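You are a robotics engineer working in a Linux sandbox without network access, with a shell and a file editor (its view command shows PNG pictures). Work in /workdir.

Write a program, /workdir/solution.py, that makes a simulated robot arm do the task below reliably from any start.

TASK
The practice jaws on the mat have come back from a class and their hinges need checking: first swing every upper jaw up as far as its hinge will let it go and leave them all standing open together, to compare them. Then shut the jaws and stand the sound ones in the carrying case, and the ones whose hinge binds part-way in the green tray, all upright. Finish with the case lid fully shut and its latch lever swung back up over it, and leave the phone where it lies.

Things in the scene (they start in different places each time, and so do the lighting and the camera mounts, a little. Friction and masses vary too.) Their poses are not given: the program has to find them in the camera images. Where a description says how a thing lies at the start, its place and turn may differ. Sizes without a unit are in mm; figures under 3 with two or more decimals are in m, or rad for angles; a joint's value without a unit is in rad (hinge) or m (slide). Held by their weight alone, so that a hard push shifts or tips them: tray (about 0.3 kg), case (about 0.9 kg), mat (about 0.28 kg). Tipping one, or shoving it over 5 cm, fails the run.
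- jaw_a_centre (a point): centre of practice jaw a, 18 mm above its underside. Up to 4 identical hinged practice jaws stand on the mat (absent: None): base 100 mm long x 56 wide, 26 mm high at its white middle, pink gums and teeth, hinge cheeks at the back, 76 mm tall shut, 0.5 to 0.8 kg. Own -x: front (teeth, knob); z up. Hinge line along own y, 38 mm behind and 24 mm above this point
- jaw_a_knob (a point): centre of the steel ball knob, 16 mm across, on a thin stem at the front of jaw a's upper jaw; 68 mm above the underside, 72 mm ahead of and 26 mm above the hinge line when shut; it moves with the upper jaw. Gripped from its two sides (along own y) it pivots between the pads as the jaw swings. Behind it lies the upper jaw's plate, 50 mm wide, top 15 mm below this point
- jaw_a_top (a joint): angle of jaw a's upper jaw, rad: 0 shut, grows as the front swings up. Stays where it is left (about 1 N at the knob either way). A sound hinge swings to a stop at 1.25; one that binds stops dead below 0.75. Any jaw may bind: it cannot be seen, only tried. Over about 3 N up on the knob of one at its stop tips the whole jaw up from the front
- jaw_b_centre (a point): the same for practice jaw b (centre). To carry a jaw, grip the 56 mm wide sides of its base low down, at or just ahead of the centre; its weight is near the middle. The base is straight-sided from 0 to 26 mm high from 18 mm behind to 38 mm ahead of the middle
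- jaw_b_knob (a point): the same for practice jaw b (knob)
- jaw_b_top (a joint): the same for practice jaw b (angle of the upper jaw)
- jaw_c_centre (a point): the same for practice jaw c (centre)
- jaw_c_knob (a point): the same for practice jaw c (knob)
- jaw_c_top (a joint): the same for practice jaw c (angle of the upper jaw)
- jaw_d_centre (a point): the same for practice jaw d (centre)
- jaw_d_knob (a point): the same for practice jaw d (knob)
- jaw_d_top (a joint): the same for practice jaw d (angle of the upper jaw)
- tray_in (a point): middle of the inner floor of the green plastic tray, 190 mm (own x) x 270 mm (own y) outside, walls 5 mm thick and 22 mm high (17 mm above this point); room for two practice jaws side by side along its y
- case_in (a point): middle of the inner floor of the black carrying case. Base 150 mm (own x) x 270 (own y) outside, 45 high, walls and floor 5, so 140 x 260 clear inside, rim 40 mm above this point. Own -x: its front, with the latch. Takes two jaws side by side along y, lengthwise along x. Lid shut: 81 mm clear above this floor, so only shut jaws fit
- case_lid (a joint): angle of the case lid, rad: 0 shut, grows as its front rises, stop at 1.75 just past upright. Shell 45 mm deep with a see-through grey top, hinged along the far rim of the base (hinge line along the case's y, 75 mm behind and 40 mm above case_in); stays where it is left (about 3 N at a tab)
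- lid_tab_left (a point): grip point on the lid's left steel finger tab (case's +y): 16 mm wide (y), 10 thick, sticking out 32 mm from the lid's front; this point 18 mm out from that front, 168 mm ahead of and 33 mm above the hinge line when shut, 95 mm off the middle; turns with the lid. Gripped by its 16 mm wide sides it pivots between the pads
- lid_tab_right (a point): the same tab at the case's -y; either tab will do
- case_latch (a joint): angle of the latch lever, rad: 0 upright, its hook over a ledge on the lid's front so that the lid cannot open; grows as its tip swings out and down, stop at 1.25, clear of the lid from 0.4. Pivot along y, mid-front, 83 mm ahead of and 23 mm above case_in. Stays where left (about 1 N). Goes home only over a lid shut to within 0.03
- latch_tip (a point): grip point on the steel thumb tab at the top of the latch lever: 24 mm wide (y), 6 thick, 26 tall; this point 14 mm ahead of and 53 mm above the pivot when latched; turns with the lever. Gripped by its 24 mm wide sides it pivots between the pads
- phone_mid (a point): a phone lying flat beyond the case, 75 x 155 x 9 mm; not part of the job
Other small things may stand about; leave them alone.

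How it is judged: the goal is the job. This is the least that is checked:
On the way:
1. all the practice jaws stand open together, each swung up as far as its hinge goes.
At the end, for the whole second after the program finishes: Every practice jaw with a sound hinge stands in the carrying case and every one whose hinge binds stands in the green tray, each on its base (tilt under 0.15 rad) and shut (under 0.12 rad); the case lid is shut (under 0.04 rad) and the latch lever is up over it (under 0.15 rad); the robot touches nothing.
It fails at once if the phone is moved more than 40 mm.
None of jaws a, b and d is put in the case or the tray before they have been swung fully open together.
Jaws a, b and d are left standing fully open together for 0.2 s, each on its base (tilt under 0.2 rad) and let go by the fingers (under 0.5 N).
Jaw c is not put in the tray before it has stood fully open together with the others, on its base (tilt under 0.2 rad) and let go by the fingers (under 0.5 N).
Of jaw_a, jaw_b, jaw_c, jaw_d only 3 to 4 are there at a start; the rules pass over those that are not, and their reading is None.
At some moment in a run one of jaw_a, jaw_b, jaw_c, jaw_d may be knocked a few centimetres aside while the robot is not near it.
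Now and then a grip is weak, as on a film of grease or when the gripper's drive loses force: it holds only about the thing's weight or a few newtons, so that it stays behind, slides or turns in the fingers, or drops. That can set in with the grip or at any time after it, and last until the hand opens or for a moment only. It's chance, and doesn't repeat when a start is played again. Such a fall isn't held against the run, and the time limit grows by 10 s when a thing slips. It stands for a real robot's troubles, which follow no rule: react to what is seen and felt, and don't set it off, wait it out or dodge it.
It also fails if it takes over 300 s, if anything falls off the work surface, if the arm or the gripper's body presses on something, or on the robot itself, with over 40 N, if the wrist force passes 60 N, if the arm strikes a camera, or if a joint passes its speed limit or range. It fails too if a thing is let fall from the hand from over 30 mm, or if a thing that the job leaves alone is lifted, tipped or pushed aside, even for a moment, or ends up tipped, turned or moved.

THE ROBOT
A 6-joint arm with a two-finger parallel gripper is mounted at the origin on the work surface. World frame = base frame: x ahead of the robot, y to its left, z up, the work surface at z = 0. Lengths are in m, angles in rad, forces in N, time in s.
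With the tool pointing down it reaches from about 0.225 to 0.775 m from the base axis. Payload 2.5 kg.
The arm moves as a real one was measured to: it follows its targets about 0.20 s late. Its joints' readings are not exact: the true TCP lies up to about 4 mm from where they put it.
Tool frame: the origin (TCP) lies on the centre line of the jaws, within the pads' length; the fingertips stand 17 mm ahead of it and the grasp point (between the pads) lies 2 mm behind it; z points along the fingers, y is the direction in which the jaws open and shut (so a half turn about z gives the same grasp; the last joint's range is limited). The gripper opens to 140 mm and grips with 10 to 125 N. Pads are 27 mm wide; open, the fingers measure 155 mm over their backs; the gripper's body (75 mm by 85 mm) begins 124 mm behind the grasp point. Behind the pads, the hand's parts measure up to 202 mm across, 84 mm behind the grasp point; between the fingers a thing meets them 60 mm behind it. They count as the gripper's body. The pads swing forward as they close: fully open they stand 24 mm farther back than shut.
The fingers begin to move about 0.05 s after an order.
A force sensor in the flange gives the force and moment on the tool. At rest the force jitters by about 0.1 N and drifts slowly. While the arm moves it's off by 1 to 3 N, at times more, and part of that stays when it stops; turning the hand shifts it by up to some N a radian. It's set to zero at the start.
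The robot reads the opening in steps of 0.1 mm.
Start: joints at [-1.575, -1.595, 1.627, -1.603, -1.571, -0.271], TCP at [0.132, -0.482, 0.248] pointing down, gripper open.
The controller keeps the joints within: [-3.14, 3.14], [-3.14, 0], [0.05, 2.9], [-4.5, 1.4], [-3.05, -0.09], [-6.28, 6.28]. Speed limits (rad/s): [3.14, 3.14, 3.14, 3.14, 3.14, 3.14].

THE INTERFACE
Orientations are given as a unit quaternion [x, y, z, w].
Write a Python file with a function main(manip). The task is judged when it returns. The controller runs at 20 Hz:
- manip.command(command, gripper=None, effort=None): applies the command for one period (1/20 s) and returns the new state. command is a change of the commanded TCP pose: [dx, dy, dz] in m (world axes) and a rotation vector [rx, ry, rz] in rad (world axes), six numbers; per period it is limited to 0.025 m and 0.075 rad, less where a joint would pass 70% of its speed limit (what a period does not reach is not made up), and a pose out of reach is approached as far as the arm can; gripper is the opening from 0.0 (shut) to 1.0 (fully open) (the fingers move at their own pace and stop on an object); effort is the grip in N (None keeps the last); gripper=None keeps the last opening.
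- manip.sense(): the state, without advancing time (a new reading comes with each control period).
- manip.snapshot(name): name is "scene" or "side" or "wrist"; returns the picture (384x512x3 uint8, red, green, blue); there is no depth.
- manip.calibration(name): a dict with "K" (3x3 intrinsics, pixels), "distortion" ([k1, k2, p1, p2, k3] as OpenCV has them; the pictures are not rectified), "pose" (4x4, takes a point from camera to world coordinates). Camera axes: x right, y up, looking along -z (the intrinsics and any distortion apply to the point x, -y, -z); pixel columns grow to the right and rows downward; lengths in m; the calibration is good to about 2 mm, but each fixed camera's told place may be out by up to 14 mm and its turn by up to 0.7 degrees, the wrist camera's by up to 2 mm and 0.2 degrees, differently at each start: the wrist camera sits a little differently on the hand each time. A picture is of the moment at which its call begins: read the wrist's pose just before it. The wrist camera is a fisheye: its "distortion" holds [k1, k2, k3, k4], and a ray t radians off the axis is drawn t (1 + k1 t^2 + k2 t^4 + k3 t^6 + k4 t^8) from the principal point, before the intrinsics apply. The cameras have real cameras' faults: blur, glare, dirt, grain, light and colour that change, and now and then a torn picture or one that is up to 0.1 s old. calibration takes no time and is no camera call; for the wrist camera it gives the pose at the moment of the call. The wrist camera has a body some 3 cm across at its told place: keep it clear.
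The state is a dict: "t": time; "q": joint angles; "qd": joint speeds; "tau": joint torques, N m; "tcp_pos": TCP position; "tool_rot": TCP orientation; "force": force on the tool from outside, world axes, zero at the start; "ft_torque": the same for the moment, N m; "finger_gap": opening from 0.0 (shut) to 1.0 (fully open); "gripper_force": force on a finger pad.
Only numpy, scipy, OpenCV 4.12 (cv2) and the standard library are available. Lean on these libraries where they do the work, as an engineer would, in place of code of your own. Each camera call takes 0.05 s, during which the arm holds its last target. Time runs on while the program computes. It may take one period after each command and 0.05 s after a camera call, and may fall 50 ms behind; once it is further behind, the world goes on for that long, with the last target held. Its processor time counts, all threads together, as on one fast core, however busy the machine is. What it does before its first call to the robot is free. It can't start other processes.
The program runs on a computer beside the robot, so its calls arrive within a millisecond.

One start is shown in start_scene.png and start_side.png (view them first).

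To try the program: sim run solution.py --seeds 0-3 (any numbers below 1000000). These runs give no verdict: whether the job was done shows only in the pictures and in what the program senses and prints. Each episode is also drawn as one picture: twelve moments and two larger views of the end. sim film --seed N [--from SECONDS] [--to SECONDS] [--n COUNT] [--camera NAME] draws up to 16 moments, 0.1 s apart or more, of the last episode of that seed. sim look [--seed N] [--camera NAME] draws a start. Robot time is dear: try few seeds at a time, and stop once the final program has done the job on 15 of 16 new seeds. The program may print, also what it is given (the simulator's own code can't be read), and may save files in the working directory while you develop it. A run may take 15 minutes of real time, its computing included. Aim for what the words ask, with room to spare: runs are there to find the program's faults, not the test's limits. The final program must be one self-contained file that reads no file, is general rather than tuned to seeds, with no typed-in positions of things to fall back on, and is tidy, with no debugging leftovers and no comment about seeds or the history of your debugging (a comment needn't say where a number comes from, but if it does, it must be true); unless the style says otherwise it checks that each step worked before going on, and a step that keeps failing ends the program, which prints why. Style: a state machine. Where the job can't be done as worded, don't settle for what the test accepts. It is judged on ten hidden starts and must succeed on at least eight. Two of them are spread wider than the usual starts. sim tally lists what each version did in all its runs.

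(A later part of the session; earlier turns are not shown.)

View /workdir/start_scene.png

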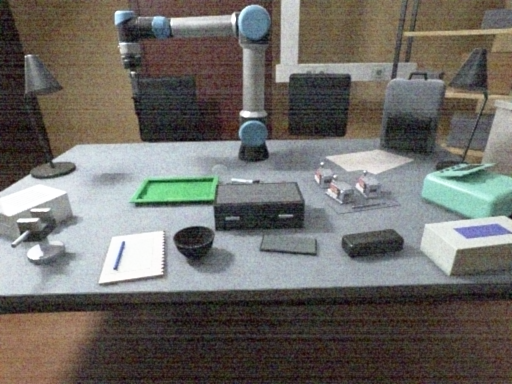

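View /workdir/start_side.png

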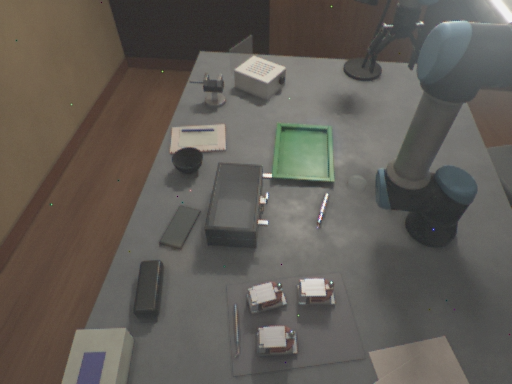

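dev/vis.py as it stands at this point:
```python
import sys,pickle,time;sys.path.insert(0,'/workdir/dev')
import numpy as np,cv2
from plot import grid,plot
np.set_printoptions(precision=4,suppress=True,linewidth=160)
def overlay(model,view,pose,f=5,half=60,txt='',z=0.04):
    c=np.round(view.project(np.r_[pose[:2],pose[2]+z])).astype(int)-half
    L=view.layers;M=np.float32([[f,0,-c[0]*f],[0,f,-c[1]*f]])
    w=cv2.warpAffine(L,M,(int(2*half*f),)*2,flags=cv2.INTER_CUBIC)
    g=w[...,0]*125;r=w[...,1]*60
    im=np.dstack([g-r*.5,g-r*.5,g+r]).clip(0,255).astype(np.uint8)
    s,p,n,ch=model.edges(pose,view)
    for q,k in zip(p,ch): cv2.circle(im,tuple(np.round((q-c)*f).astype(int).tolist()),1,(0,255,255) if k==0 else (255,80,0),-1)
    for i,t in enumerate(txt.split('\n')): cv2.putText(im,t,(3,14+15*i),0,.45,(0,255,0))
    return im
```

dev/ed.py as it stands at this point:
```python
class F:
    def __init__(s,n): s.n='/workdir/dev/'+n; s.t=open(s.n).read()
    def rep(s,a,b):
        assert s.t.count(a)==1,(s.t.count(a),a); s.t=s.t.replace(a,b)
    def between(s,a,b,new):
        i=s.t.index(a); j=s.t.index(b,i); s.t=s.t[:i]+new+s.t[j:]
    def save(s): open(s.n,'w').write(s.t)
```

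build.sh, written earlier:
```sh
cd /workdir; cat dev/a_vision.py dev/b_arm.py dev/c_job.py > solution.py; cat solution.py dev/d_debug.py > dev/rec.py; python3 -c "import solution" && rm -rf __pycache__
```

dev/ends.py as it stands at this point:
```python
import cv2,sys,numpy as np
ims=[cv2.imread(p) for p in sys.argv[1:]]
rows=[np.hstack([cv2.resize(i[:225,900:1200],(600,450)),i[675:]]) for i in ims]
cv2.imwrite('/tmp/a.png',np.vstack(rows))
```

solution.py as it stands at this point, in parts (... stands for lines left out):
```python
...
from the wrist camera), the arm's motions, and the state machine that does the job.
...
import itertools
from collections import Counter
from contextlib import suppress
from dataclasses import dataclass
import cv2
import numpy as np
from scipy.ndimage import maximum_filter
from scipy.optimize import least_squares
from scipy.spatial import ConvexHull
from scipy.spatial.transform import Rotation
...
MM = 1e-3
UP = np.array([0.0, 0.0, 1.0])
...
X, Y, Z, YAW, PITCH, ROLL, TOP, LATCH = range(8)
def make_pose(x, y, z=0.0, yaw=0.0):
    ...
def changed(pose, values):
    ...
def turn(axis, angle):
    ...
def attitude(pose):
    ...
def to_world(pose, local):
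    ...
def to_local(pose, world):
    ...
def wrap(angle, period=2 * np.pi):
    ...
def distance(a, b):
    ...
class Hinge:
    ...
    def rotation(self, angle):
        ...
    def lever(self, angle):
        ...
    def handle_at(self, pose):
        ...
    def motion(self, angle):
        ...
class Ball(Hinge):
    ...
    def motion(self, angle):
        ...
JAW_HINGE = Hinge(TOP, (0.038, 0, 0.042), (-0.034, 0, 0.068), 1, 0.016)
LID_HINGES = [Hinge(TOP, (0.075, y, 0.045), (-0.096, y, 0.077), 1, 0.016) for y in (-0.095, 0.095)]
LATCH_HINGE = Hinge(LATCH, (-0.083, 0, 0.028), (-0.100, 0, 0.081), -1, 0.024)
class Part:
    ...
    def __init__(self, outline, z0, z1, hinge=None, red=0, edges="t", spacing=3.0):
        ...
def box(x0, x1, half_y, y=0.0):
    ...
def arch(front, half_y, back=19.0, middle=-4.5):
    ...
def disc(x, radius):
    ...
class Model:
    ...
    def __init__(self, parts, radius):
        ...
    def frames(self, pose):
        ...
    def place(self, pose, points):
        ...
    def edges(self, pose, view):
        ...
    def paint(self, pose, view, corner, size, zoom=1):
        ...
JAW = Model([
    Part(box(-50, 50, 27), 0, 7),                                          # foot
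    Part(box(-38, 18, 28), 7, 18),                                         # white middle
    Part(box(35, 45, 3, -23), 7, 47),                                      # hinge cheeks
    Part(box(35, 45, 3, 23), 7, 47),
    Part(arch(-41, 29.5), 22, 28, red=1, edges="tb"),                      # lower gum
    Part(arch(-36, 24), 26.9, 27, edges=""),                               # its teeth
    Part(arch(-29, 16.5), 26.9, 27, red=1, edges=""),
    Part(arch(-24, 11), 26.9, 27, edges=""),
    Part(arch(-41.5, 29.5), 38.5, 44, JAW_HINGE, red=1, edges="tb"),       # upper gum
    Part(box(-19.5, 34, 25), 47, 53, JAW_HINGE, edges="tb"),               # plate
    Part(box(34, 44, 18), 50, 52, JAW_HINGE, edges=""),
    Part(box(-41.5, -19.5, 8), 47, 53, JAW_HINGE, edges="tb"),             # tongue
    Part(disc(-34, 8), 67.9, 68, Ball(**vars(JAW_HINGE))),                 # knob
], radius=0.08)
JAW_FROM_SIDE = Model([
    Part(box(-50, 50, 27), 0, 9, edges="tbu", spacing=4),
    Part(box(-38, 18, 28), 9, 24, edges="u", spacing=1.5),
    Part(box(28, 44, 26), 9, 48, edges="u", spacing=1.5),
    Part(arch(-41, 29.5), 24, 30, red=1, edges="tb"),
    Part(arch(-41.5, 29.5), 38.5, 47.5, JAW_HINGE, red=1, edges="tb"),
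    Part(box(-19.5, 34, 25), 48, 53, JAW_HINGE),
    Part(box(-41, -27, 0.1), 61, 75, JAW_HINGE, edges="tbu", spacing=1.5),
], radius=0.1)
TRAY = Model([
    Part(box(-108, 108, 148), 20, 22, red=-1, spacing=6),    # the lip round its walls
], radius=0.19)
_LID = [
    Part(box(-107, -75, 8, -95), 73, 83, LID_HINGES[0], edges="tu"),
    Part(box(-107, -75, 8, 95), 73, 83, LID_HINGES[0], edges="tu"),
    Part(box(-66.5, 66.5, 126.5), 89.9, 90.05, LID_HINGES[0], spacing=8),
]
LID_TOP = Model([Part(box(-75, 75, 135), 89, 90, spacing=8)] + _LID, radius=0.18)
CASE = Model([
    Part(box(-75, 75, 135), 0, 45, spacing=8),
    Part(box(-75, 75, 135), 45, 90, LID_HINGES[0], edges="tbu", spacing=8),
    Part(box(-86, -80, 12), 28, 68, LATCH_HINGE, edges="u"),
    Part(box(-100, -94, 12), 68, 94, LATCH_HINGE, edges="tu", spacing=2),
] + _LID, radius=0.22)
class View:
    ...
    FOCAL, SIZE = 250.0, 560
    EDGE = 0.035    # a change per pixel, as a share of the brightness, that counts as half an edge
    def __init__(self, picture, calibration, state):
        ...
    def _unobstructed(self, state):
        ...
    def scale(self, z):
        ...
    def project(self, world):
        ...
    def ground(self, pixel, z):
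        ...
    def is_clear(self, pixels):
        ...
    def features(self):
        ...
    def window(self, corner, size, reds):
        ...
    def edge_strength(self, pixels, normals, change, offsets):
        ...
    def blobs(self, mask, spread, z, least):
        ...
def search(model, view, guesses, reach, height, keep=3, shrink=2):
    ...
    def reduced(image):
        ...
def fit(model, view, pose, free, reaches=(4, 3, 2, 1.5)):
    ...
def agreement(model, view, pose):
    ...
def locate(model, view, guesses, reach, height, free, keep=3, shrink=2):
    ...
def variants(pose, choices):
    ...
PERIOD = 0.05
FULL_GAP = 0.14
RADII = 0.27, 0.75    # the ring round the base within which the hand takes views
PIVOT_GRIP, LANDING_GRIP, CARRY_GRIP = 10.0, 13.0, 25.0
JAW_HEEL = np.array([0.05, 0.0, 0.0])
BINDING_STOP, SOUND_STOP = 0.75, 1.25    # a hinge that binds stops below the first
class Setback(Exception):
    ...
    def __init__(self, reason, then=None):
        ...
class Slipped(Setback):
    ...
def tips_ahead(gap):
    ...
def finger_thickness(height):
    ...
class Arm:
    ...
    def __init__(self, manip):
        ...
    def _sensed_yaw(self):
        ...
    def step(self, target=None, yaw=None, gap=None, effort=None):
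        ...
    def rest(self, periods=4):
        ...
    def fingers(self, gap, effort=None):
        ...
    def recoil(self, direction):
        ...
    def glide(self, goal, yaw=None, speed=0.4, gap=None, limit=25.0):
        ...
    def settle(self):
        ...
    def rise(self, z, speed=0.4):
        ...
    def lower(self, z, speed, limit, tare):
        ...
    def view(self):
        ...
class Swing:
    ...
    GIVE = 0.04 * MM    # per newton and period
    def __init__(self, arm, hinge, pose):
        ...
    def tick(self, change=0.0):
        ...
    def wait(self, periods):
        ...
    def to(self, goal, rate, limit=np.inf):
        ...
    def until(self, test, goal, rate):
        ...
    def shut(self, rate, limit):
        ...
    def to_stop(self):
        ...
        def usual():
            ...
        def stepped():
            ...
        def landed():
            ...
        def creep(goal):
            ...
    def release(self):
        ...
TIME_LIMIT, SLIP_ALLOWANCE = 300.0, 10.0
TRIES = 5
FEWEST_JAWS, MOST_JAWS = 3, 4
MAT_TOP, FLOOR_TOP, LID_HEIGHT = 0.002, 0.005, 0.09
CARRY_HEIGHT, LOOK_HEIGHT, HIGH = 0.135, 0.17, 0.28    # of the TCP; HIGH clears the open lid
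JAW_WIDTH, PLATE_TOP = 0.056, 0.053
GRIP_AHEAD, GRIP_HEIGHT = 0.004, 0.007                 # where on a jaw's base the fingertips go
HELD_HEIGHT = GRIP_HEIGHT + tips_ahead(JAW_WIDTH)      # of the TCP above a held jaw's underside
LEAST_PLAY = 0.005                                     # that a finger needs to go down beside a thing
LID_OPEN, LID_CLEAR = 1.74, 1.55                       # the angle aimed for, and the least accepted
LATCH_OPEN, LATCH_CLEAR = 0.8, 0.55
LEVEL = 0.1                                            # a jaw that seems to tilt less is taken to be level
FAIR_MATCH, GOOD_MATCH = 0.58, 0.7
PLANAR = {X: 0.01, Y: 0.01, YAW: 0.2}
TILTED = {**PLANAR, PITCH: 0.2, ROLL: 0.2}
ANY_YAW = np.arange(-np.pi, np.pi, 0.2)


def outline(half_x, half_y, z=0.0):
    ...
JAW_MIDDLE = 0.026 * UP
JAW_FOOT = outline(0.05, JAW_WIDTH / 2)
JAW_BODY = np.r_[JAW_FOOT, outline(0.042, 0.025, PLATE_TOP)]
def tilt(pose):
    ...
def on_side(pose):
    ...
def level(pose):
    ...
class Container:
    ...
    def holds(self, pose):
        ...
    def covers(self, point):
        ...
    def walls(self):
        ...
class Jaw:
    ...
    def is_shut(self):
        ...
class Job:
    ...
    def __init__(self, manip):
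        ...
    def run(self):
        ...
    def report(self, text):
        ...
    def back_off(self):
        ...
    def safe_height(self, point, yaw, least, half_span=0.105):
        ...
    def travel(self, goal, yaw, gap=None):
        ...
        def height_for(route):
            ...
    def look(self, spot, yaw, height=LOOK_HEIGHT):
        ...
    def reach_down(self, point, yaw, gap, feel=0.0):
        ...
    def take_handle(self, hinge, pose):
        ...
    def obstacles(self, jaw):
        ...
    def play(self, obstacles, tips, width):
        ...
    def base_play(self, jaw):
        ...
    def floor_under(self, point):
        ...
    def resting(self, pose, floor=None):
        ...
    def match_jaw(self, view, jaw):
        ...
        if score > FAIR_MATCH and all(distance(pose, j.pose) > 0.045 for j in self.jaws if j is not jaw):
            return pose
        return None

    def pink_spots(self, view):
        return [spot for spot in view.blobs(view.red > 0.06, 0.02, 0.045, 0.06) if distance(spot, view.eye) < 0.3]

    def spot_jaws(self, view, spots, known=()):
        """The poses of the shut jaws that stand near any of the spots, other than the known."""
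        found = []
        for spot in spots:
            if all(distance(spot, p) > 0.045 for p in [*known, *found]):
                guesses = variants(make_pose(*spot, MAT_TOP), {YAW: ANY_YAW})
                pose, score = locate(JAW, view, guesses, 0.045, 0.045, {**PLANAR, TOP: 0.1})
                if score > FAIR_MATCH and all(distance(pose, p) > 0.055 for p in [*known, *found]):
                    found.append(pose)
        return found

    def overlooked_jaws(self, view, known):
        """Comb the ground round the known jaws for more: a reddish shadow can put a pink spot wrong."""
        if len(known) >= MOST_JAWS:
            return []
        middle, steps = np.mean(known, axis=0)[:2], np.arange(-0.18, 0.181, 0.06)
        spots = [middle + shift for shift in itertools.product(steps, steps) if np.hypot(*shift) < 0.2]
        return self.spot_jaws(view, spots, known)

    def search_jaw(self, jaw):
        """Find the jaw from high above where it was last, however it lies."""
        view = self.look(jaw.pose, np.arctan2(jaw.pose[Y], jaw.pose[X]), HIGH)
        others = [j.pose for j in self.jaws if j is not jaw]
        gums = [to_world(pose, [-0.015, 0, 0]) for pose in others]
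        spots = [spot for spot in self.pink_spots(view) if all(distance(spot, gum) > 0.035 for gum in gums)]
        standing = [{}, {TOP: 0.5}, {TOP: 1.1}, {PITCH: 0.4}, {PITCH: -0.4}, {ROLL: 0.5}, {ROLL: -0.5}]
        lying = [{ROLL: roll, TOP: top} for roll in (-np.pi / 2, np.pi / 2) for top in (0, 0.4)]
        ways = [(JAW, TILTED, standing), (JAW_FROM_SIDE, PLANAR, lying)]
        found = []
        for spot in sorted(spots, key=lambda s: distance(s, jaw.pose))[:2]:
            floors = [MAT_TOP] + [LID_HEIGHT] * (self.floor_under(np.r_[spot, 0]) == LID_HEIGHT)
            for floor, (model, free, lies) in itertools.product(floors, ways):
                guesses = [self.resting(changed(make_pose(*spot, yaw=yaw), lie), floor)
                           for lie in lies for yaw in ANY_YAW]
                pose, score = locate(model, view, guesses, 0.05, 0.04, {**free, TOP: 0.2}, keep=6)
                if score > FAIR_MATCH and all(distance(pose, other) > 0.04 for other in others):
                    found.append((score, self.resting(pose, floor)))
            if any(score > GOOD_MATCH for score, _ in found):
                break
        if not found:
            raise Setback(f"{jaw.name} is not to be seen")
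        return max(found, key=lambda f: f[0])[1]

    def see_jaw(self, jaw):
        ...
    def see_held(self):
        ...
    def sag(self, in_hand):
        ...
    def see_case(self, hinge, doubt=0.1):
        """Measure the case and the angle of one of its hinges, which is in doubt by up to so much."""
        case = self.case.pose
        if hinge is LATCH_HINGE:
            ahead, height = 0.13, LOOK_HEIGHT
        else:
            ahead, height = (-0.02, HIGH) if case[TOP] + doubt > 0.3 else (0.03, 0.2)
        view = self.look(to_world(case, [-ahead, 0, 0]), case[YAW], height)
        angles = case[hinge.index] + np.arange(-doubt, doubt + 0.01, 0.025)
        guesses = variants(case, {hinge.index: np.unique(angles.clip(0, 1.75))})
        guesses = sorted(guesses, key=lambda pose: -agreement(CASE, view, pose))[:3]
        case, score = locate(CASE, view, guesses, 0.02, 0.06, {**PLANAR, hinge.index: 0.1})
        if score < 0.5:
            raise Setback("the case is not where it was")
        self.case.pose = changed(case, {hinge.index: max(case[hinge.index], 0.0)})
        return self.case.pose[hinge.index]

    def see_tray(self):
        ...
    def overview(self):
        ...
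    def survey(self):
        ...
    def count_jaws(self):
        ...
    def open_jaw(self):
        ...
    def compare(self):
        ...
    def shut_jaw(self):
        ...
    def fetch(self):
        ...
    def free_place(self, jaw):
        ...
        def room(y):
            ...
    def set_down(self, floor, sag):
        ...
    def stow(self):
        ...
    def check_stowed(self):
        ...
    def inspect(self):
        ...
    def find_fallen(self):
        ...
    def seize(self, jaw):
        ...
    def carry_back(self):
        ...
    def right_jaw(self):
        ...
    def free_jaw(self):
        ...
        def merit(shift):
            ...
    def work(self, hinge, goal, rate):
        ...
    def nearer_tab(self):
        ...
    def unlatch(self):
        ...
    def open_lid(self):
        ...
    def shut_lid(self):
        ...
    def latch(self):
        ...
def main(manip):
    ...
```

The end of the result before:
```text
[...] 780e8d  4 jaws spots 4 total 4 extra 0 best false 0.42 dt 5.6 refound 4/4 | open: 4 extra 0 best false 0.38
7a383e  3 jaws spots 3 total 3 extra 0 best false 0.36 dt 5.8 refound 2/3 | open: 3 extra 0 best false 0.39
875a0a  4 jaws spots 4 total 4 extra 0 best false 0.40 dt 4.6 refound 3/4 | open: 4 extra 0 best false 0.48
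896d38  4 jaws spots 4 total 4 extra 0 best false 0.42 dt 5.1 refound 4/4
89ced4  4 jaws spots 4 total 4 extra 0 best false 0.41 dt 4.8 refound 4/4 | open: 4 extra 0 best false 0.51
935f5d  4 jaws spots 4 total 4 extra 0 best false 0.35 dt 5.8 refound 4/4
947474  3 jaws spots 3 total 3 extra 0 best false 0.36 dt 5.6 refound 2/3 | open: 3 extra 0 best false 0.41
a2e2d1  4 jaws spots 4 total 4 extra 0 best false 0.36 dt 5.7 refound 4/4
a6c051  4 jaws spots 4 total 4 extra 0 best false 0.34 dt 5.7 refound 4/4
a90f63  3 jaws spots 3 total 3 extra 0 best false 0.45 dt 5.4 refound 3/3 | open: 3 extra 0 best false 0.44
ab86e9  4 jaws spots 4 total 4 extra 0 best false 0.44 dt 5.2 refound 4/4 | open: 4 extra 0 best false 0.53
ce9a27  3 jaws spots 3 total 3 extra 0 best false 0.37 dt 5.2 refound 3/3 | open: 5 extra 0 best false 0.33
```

```bash
cd /workdir && cat > dev/comb2.py <<'E'
from vis import *
sys.path.insert(0,'/workdir')
import solution as S, glob
from multiprocessing import Pool
def job(fn):
    R=pickle.load(open(f'/workdir/data/r_{fn}.pkl','rb')); J=S.Job.__new__(S.Job); out=[fn]
    scores=[]; lo=S.locate
    def loc(*a,**k):
        p,s=lo(*a,**k); scores.append((p,s)); return p,s
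    S.locate=loc
    tv=np.array([v[2]['t'] for v in R['views']])
    for t,m in R['msgs']:
        k=int(np.searchsorted(tv,t+1e-6)-1)
        if m.startswith('found the'):
            v=S.View(*R['views'][k]); P=J.spot_jaws(v,J.pink_spots(v))
            for i in range(len(P)):
                scores.clear();f=J.overlooked_jaws(v,P[:i]+P[i+1:])
                out.append(f"{P[i][[0,1,3]]} {S.agreement(S.JAW,v,P[i]):.2f} -> {[(p[[0,1,3]].round(3).tolist(),round(S.agreement(S.JAW,v,p),2)) for p in f]} best {max(s for p,s in scores):.2f}")
        if m.startswith('all the jaws') and fn=='060c10':
            v=S.View(*R['views'][k]); K=[p for i,n,p,s in R['fits'] if i==k and s>0.58]
            S.MOST_JAWS=9; scores.clear(); J.overlooked_jaws(v,K); S.MOST_JAWS=4
            out.append(str([(round(s,2),round(min(S.distance(p,q) for q in K),3)) for p,s in scores if s>0.45]))
    S.locate=lo
    return '\n'.join(out)
with Pool(4) as p: print('\n'.join(p.map(job,['1e641e','315b5b','6d7310','41badd','7a383e','060c10'],1)))
E
OMP_NUM_THREADS=1 OPENBLAS_NUM_THREADS=1 python dev/comb2.py
```

```text
1e641e
[0.4803 0.452  0.5768] 0.83 -> [([0.476, 0.449, 0.564], 0.66)] best 0.84
[0.536  0.3399 0.5334] 0.84 -> [([0.531, 0.336, 0.563], 0.64)] best 0.67
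[0.3583 0.3891 0.5509] 0.82 -> [([0.35, 0.386, 0.497], 0.66)] best 0.66
[0.4166 0.2741 0.4548] 0.80 -> [([0.416, 0.274, 0.457], 0.8)] best 0.84
315b5b
[0.4801 0.4523 0.5964] 0.84 -> [([0.476, 0.449, 0.56], 0.67)] best 0.84
[0.5361 0.3399 0.5305] 0.84 -> [([0.531, 0.336, 0.575], 0.64)] best 0.65
[0.3581 0.3891 0.5587] 0.82 -> [([0.349, 0.385, 0.492], 0.62)] best 0.64
[0.416  0.2735 0.4643] 0.81 -> [([0.416, 0.274, 0.463], 0.81)] best 0.84
6d7310
[ 0.5279 -0.3931  0.0024] 0.58 -> [([0.533, -0.392, -0.006], 0.75)] best 0.80
[ 0.5334 -0.2719 -0.0993] 0.80 -> [([0.533, -0.272, -0.1], 0.8)] best 0.80
[ 0.4028 -0.3998  0.0992] 0.74 -> [([0.403, -0.4, 0.099], 0.74)] best 0.80
[ 0.4118 -0.2744  0.0884] 0.78 -> [([0.412, -0.274, 0.089], 0.78)] best 0.80
41badd
[ 0.394  -0.2576 -0.2506] 0.77 -> [([0.389, -0.257, -0.237], 0.68)] best 0.73
[ 0.5373 -0.197  -0.1711] 0.78 -> [([0.537, -0.197, -0.169], 0.78)] best 0.78
[ 0.4986 -0.3105 -0.2713] 0.71 -> [([0.498, -0.31, -0.274], 0.72)] best 0.78
7a383e
[0.5871 0.1967 0.1093] 0.79 -> [([0.587, 0.197, 0.11], 0.79)] best 0.79
[ 0.451   0.1908 -0.0374] 0.78 -> [([0.446, 0.19, -0.104], 0.61)] best 0.79
[0.4438 0.3159 0.0393] 0.78 -> [([0.444, 0.316, 0.037], 0.78)] best 0.79
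060c10
[ 0.5402  0.428  -0.0211] 0.82 -> [([0.54, 0.428, -0.021], 0.83)] best 0.83
[ 0.5232  0.3015 -0.1932] 0.83 -> [([0.523, 0.302, -0.191], 0.82)] best 0.83
[ 0.3997  0.3112 -0.2022] 0.80 -> [([0.4, 0.311, -0.202], 0.81)] best 0.83
[0.4071 0.4361 0.0464] 0.78 -> [([0.407, 0.436, 0.048], 0.78)] best 0.83
[(0.81, 0.001), (0.5, 0.029), (0.5, 0.032), (0.49, 0.031), (0.51, 0.005), (0.57, 0.001), (0.46, 0.019), (0.55, 0.009), (0.51, 0.005), (0.58, 0.001), (0.65, 0.016), (0.46, 0.019), (0.57, 0.066)]
[(0.65, 0.165), (0.79, 0.171), (0.64, 0.165), (0.48, 0.165), (0.82, 0.129), (0.57, 0.133)]
```

```bash
cd /workdir && python - <<'E'
import sys; sys.path.insert(0,'dev')
from ed import F
f=F('c_job.py')
f.between('    def spot_jaws(','    def overlooked_jaws(','''    def spot_jaws(self, view, spots, known=(), least=FAIR_MATCH):
        """The poses of the shut jaws that stand near any of the spots, other than the known."""
        found, free = [], {**PLANAR, TOP: 0.1}

        def is_new(point, apart):
            return all(distance(point, pose) > apart for pose in [*known, *found])

        for spot in spots:
            if not is_new(spot, 0.045):
                continue
            guesses = variants(make_pose(*spot, MAT_TOP), {YAW: ANY_YAW})
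            pose, score = locate(JAW, view, guesses, 0.045, 0.045, free)
            if POOR_MATCH < score < GOOD_MATCH:    # try again with the perspective of the place found
                guesses = variants(pose, {YAW: pose[YAW] + np.array([-0.1, 0.0, 0.1]), TOP: [0.0]})
                pose, score = locate(JAW, view, guesses, 0.02, 0.045, free)
            if score > least and is_new(pose, 0.055):
                found.append(pose)
        return found

''')
f.rep("return self.spot_jaws(view, spots, known)","return self.spot_jaws(view, spots, known, least=(FAIR_MATCH + GOOD_MATCH) / 2)")
f.rep("FAIR_MATCH, GOOD_MATCH = 0.58, 0.7","POOR_MATCH, FAIR_MATCH, GOOD_MATCH = 0.5, 0.58, 0.7")
f.rep("        if score < 0.5:\n","        if score < POOR_MATCH:\n")
f.save()
E
sh dev/build.sh; grep -n -A32 "def spot_jaws" solution.py; OMP_NUM_THREADS=1 OPENBLAS_NUM_THREADS=1 python dev/comb.py
```

```text
960:    def spot_jaws(self, view, spots, known=(), least=FAIR_MATCH):
961-        """The poses of the shut jaws that stand near any of the spots, other than the known."""
962-        found, free = [], {**PLANAR, TOP: 0.1}
963-
964-        def is_new(point, apart):
965-            return all(distance(point, pose) > apart for pose in [*known, *found])
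966-
967-        for spot in spots:
968-            if not is_new(spot, 0.045):
969-                continue
970-            guesses = variants(make_pose(*spot, MAT_TOP), {YAW: ANY_YAW})
971-            pose, score = locate(JAW, view, guesses, 0.045, 0.045, free)
972-            if POOR_MATCH < score < GOOD_MATCH:    # try again with the perspective of the place found
973-                guesses = variants(pose, {YAW: pose[YAW] + np.array([-0.1, 0.0, 0.1]), TOP: [0.0]})
974-                pose, score = locate(JAW, view, guesses, 0.02, 0.045, free)
975-            if score > least and is_new(pose, 0.055):
976-                found.append(pose)
977-        return found
978-
979-    def overlooked_jaws(self, view, known):
980-        """Comb the ground round the known jaws for more: a reddish shadow can put a pink spot wrong."""
981-        if len(known) >= MOST_JAWS:
982-            return []
983-        middle, steps = np.mean(known, axis=0)[:2], np.arange(-0.18, 0.181, 0.06)
984-        spots = [middle + shift for shift in itertools.product(steps, steps) if np.hypot(*shift) < 0.2]
985-        return self.spot_jaws(view, spots, known, least=(FAIR_MATCH + GOOD_MATCH) / 2)
986-
987-    def search_jaw(self, jaw):
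988-        """Find the jaw from high above where it was last, however it lies."""
989-        view = self.look(jaw.pose, np.arctan2(jaw.pose[Y], jaw.pose[X]), HIGH)
990-        others = [j.pose for j in self.jaws if j is not jaw]
991-        gums = [to_world(pose, [-0.015, 0, 0]) for pose in others]
992-        spots = [spot for spot in self.pink_spots(view) if all(distance(spot, gum) > 0.035 for gum in gums)]
060c10  4 jaws spots 4 total 4 extra 0 best false 0.34 dt 5.9 refound 4/4 | open: 4 extra 0 best false 0.57
0d2df9  4 jaws spots 4 total 4 extra 0 best false 0.42 dt 4.9 refound 4/4
16df87  4 jaws spots 4 total 4 extra 0 best false 0.40 dt 4.3 refound 4/4 | open: 4 extra 0 best false 0.48
1d71b8  3 jaws spots 3 total 3 extra 0 best false 0.48 dt 5.9 refound 3/3 | open: 3 extra 0 best false 0.44
1e641e  4 jaws spots 4 total 4 extra 0 best false 0.37 dt 4.7 refound 4/4 | open: 4 extra 0 best false 0.48
25e1fd  4 jaws spots 4 total 4 extra 0 best false 0.41 dt 5.4 refound 4/4 | open: 4 extra 0 best false 0.41
2d90a1  4 jaws spots 4 total 4 extra 0 best false 0.42 dt 6.3 refound 4/4
315b5b  4 jaws spots 4 total 4 extra 0 best false 0.44 dt 5.0 refound 4/4 | open: 4 extra 0 best false 0.48
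344127  4 jaws spots 4 total 4 extra 0 best false 0.35 dt 7.1 refound 4/4
41badd  3 jaws spots 3 total 3 extra 0 best false 0.41 dt 5.6 refound 3/3 | open: 3 extra 0 best false 0.46
67a4cb  4 jaws spots 4 total 4 extra 0 best false 0.41 dt 6.5 refound 4/4 | open: 4 extra 0 best false 0.48
6d7310  3 jaws spots 4 total 4 extra 0 best false 0.35 dt 6.2 refound 4/4
758c32  4 jaws spots 4 total 4 extra 0 best false 0.45 dt 5.7 refound 4/4 | open: 4 extra 0 best false 0.40
780e8d  4 jaws spots 4 total 4 extra 0 best false 0.42 dt 5.8 refound 4/4 | open: 4 extra 0 best false 0.38
7a383e  3 jaws spots 3 total 3 extra 0 best false 0.36 dt 6.7 refound 3/3 | open: 3 extra 0 best false 0.39
875a0a  4 jaws spots 4 total 4 extra 0 best false 0.40 dt 4.4 refound 4/4 | open: 4 extra 0 best false 0.48
896d38  4 jaws spots 4 total 4 extra 0 best false 0.42 dt 5.1 refound 4/4
89ced4  4 jaws spots 4 total 4 extra 0 best false 0.41 dt 4.8 refound 4/4 | open: 4 extra 0 best false 0.51
935f5d  4 jaws spots 4 total 4 extra 0 best false 0.35 dt 6.8 refound 4/4
947474  3 jaws spots 3 total 3 extra 0 best false 0.36 dt 6.5 refound 3/3 | open: 3 extra 0 best false 0.41
a2e2d1  4 jaws spots 4 total 4 extra 0 best false 0.36 dt 6.6 refound 4/4
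a6c051  4 jaws spots 4 total 4 extra 0 best false 0.34 dt 7.5 refound 4/4
a90f63  3 jaws spots 3 total 3 extra 0 best false 0.45 dt 5.8 refound 3/3 | open: 3 extra 0 best false 0.44
ab86e9  4 jaws spots 4 total 4 extra 0 best false 0.44 dt 5.5 refound 4/4 | open: 4 extra 0 best false 0.54
ce9a27  3 jaws spots 3 total 3 extra 0 best false 0.37 dt 6.6 refound 3/3 | open: 5 extra 0 best false 0.33
```

```bash
cd /workdir && python - <<'E'
import sys; sys.path.insert(0,'dev')
from ed import F
f=F('c_job.py')
f.rep("for spot in sorted(spots, key=lambda s: distance(s, jaw.pose))[:2]:","for spot in [*sorted(spots, key=lambda s: distance(s, jaw.pose))[:2], jaw.pose[:2]]:")
f.save()
E
sh dev/build.sh; awk 'length>120{print FNR": "length}' solution.py; md5sum solution.py
cat > dev/ends.py <<'E'
import cv2,sys,numpy as np
rows=[]
for p in sys.argv[1:]:
    i=cv2.imread(p)
    a,b=(cv2.resize(c,None,fx=2.5,fy=2.5,interpolation=cv2.INTER_CUBIC) for c in (i[80:170,30:270],i[530:620,930:1170]))
    c=np.hstack([np.vstack([a,b]),i[675:]]); cv2.putText(c,p.split('_')[-1][:-4],(5,25),0,0.9,(0,255,255),2); rows.append(c)
cv2.imwrite('/tmp/a.png',np.vstack(rows))
E
sim run solution.py --seeds 113; sim run solution.py --seeds 200-203; python dev/ends.py $(ls -t pics/film_*_113.png | head -1) pics/film_*_20[0-3].png
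```

View /tmp/a.png

```text
a37aaac3551d124dae357c951067bd5e  solution.py
seed 113: ran (191.96 s, 6.36 s of it while the program computed)
  peaks (forces smoothed over 0.04 s; joint_speed as a share of its limit): {'wrist_N': 27.44, 'joint_speed': 0.5}
  printed:
      12.2 s  found the case, the tray and 4 jaws
      22.2 s  jaw 1 stops at 0.48 rad: for the tray
      32.7 s  jaw 2 stops at 1.25 rad: for the case
      43.1 s  jaw 3 stops at 1.25 rad: for the case
      52.8 s  jaw 4 stops at 0.62 rad: for the tray
      54.2 s  all the jaws stand open together
      62.0 s  jaw 4 is shut
      70.1 s  jaw 3 is shut
      78.4 s  jaw 2 is shut
      85.5 s  jaw 1 is shut
      99.9 s  jaw 1 stands in the tray
     117.7 s  jaw 4 stands in the tray
     134.9 s  the case is open
     149.7 s  jaw 3 stands in the case
     164.8 s  jaw 2 stands in the case
     187.3 s  the case is shut and latched
     190.4 s  done
seed 113 drawn, picture: /workdir/pics/film_51_113.png
1 run
seed 200: ran (190.95 s, 6.2 s of it while the program computed)
  peaks (forces smoothed over 0.04 s; joint_speed as a share of its limit): {'wrist_N': 26.37, 'joint_speed': 0.5}
  printed:
      12.3 s  found the case, the tray and 4 jaws
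      22.5 s  jaw 1 stops at 0.63 rad: for the tray
      32.8 s  jaw 2 stops at 1.24 rad: for the case
      42.2 s  jaw 3 stops at 0.41 rad: for the tray
      52.4 s  jaw 4 stops at 1.24 rad: for the case
      53.9 s  all the jaws stand open together
      62.4 s  jaw 4 is shut
      69.8 s  jaw 3 is shut
      78.0 s  jaw 2 is shut
      85.5 s  jaw 1 is shut
      99.3 s  jaw 1 stands in the tray
     117.3 s  jaw 3 stands in the tray
     134.3 s  the case is open
     148.8 s  jaw 2 stands in the case
     163.7 s  jaw 4 stands in the case
     186.5 s  the case is shut and latched
     189.4 s  done
seed 201: ran (195.75 s, 6.55 s of it while the program computed)
  peaks (forces smoothed over 0.04 s; joint_speed as a share of its limit): {'wrist_N': 27.32, 'joint_speed': 0.5}
  printed:
      12.6 s  found the case, the tray and 4 jaws
      23.5 s  jaw 1 stops at 1.24 rad: for the case
      34.3 s  jaw 2 stops at 1.24 rad: for the case
      43.8 s  jaw 3 stops at 0.45 rad: for the tray
      53.5 s  jaw 4 stops at 0.61 rad: for the tray
      55.0 s  all the jaws stand open together
      62.9 s  jaw 4 is shut
      70.3 s  jaw 3 is shut
      78.5 s  jaw 2 is shut
      86.6 s  jaw 1 is shut
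     101.0 s  jaw 4 stands in the tray
     119.0 s  jaw 3 stands in the tray
     136.2 s  the case is open
     151.9 s  jaw 1 stands in the case
     168.7 s  jaw 2 stands in the case
     191.1 s  the case is shut and latched
     194.2 s  done
seed 202: ran (204.71 s, 6.81 s of it while the program computed)
  peaks (forces smoothed over 0.04 s; joint_speed as a share of its limit): {'wrist_N': 26.51, 'joint_speed': 0.5}
  printed:
      11.6 s  found the case, the tray and 4 jaws
      22.7 s  jaw 1 stops at 1.24 rad: for the case
      33.1 s  jaw 2 stops at 1.25 rad: for the case
      42.8 s  jaw 3 stops at 0.64 rad: for the tray
      52.4 s  jaw 4 stops at 0.41 rad: for the tray
      56.3 s  jaw 2 has been disturbed
      63.4 s  jaw 2 stops at 1.24 rad: for the case
      64.7 s  all the jaws stand open together
      72.7 s  jaw 4 is shut
      80.2 s  jaw 3 is shut
      88.6 s  jaw 2 is shut
      96.8 s  jaw 1 is shut
     112.1 s  jaw 4 stands in the tray
     129.4 s  jaw 3 stands in the tray
     146.5 s  the case is open
     161.4 s  jaw 2 stands in the case
     177.8 s  jaw 1 stands in the case
     200.2 s  the case is shut and latched
     203.2 s  done
seed 203: ran (169.87 s, 15.17 s of it while the program computed)
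  peaks (forces smoothed over 0.04 s; joint_speed as a share of its limit): {'wrist_N': 26.72, 'joint_speed': 0.5}
  printed:
      12.0 s  found the case, the tray and 3 jaws
      27.5 s  jaw 1 stops at 0.63 rad: for the tray
      36.9 s  jaw 2 stops at 0.46 rad: for the tray
      48.5 s  jaw 3 stops at 1.24 rad: for the case
      50.0 s  all the jaws stand open together
      63.2 s  jaw 3 is shut
      70.3 s  jaw 2 is shut
      77.7 s  jaw 1 is shut
      92.9 s  jaw 1 stands in the tray
     110.8 s  jaw 2 stands in the tray
     128.0 s  the case is open
     143.7 s  jaw 3 stands in the case
     165.1 s  the case is shut and latched
     168.3 s  done
seed 200 drawn, picture: /workdir/pics/film_55_200.png
seed 201 drawn, picture: /workdir/pics/film_55_201.png
seed 202 drawn, picture: /workdir/pics/film_55_202.png
seed 203 drawn, picture: /workdir/pics/film_55_203.png
4 run
```

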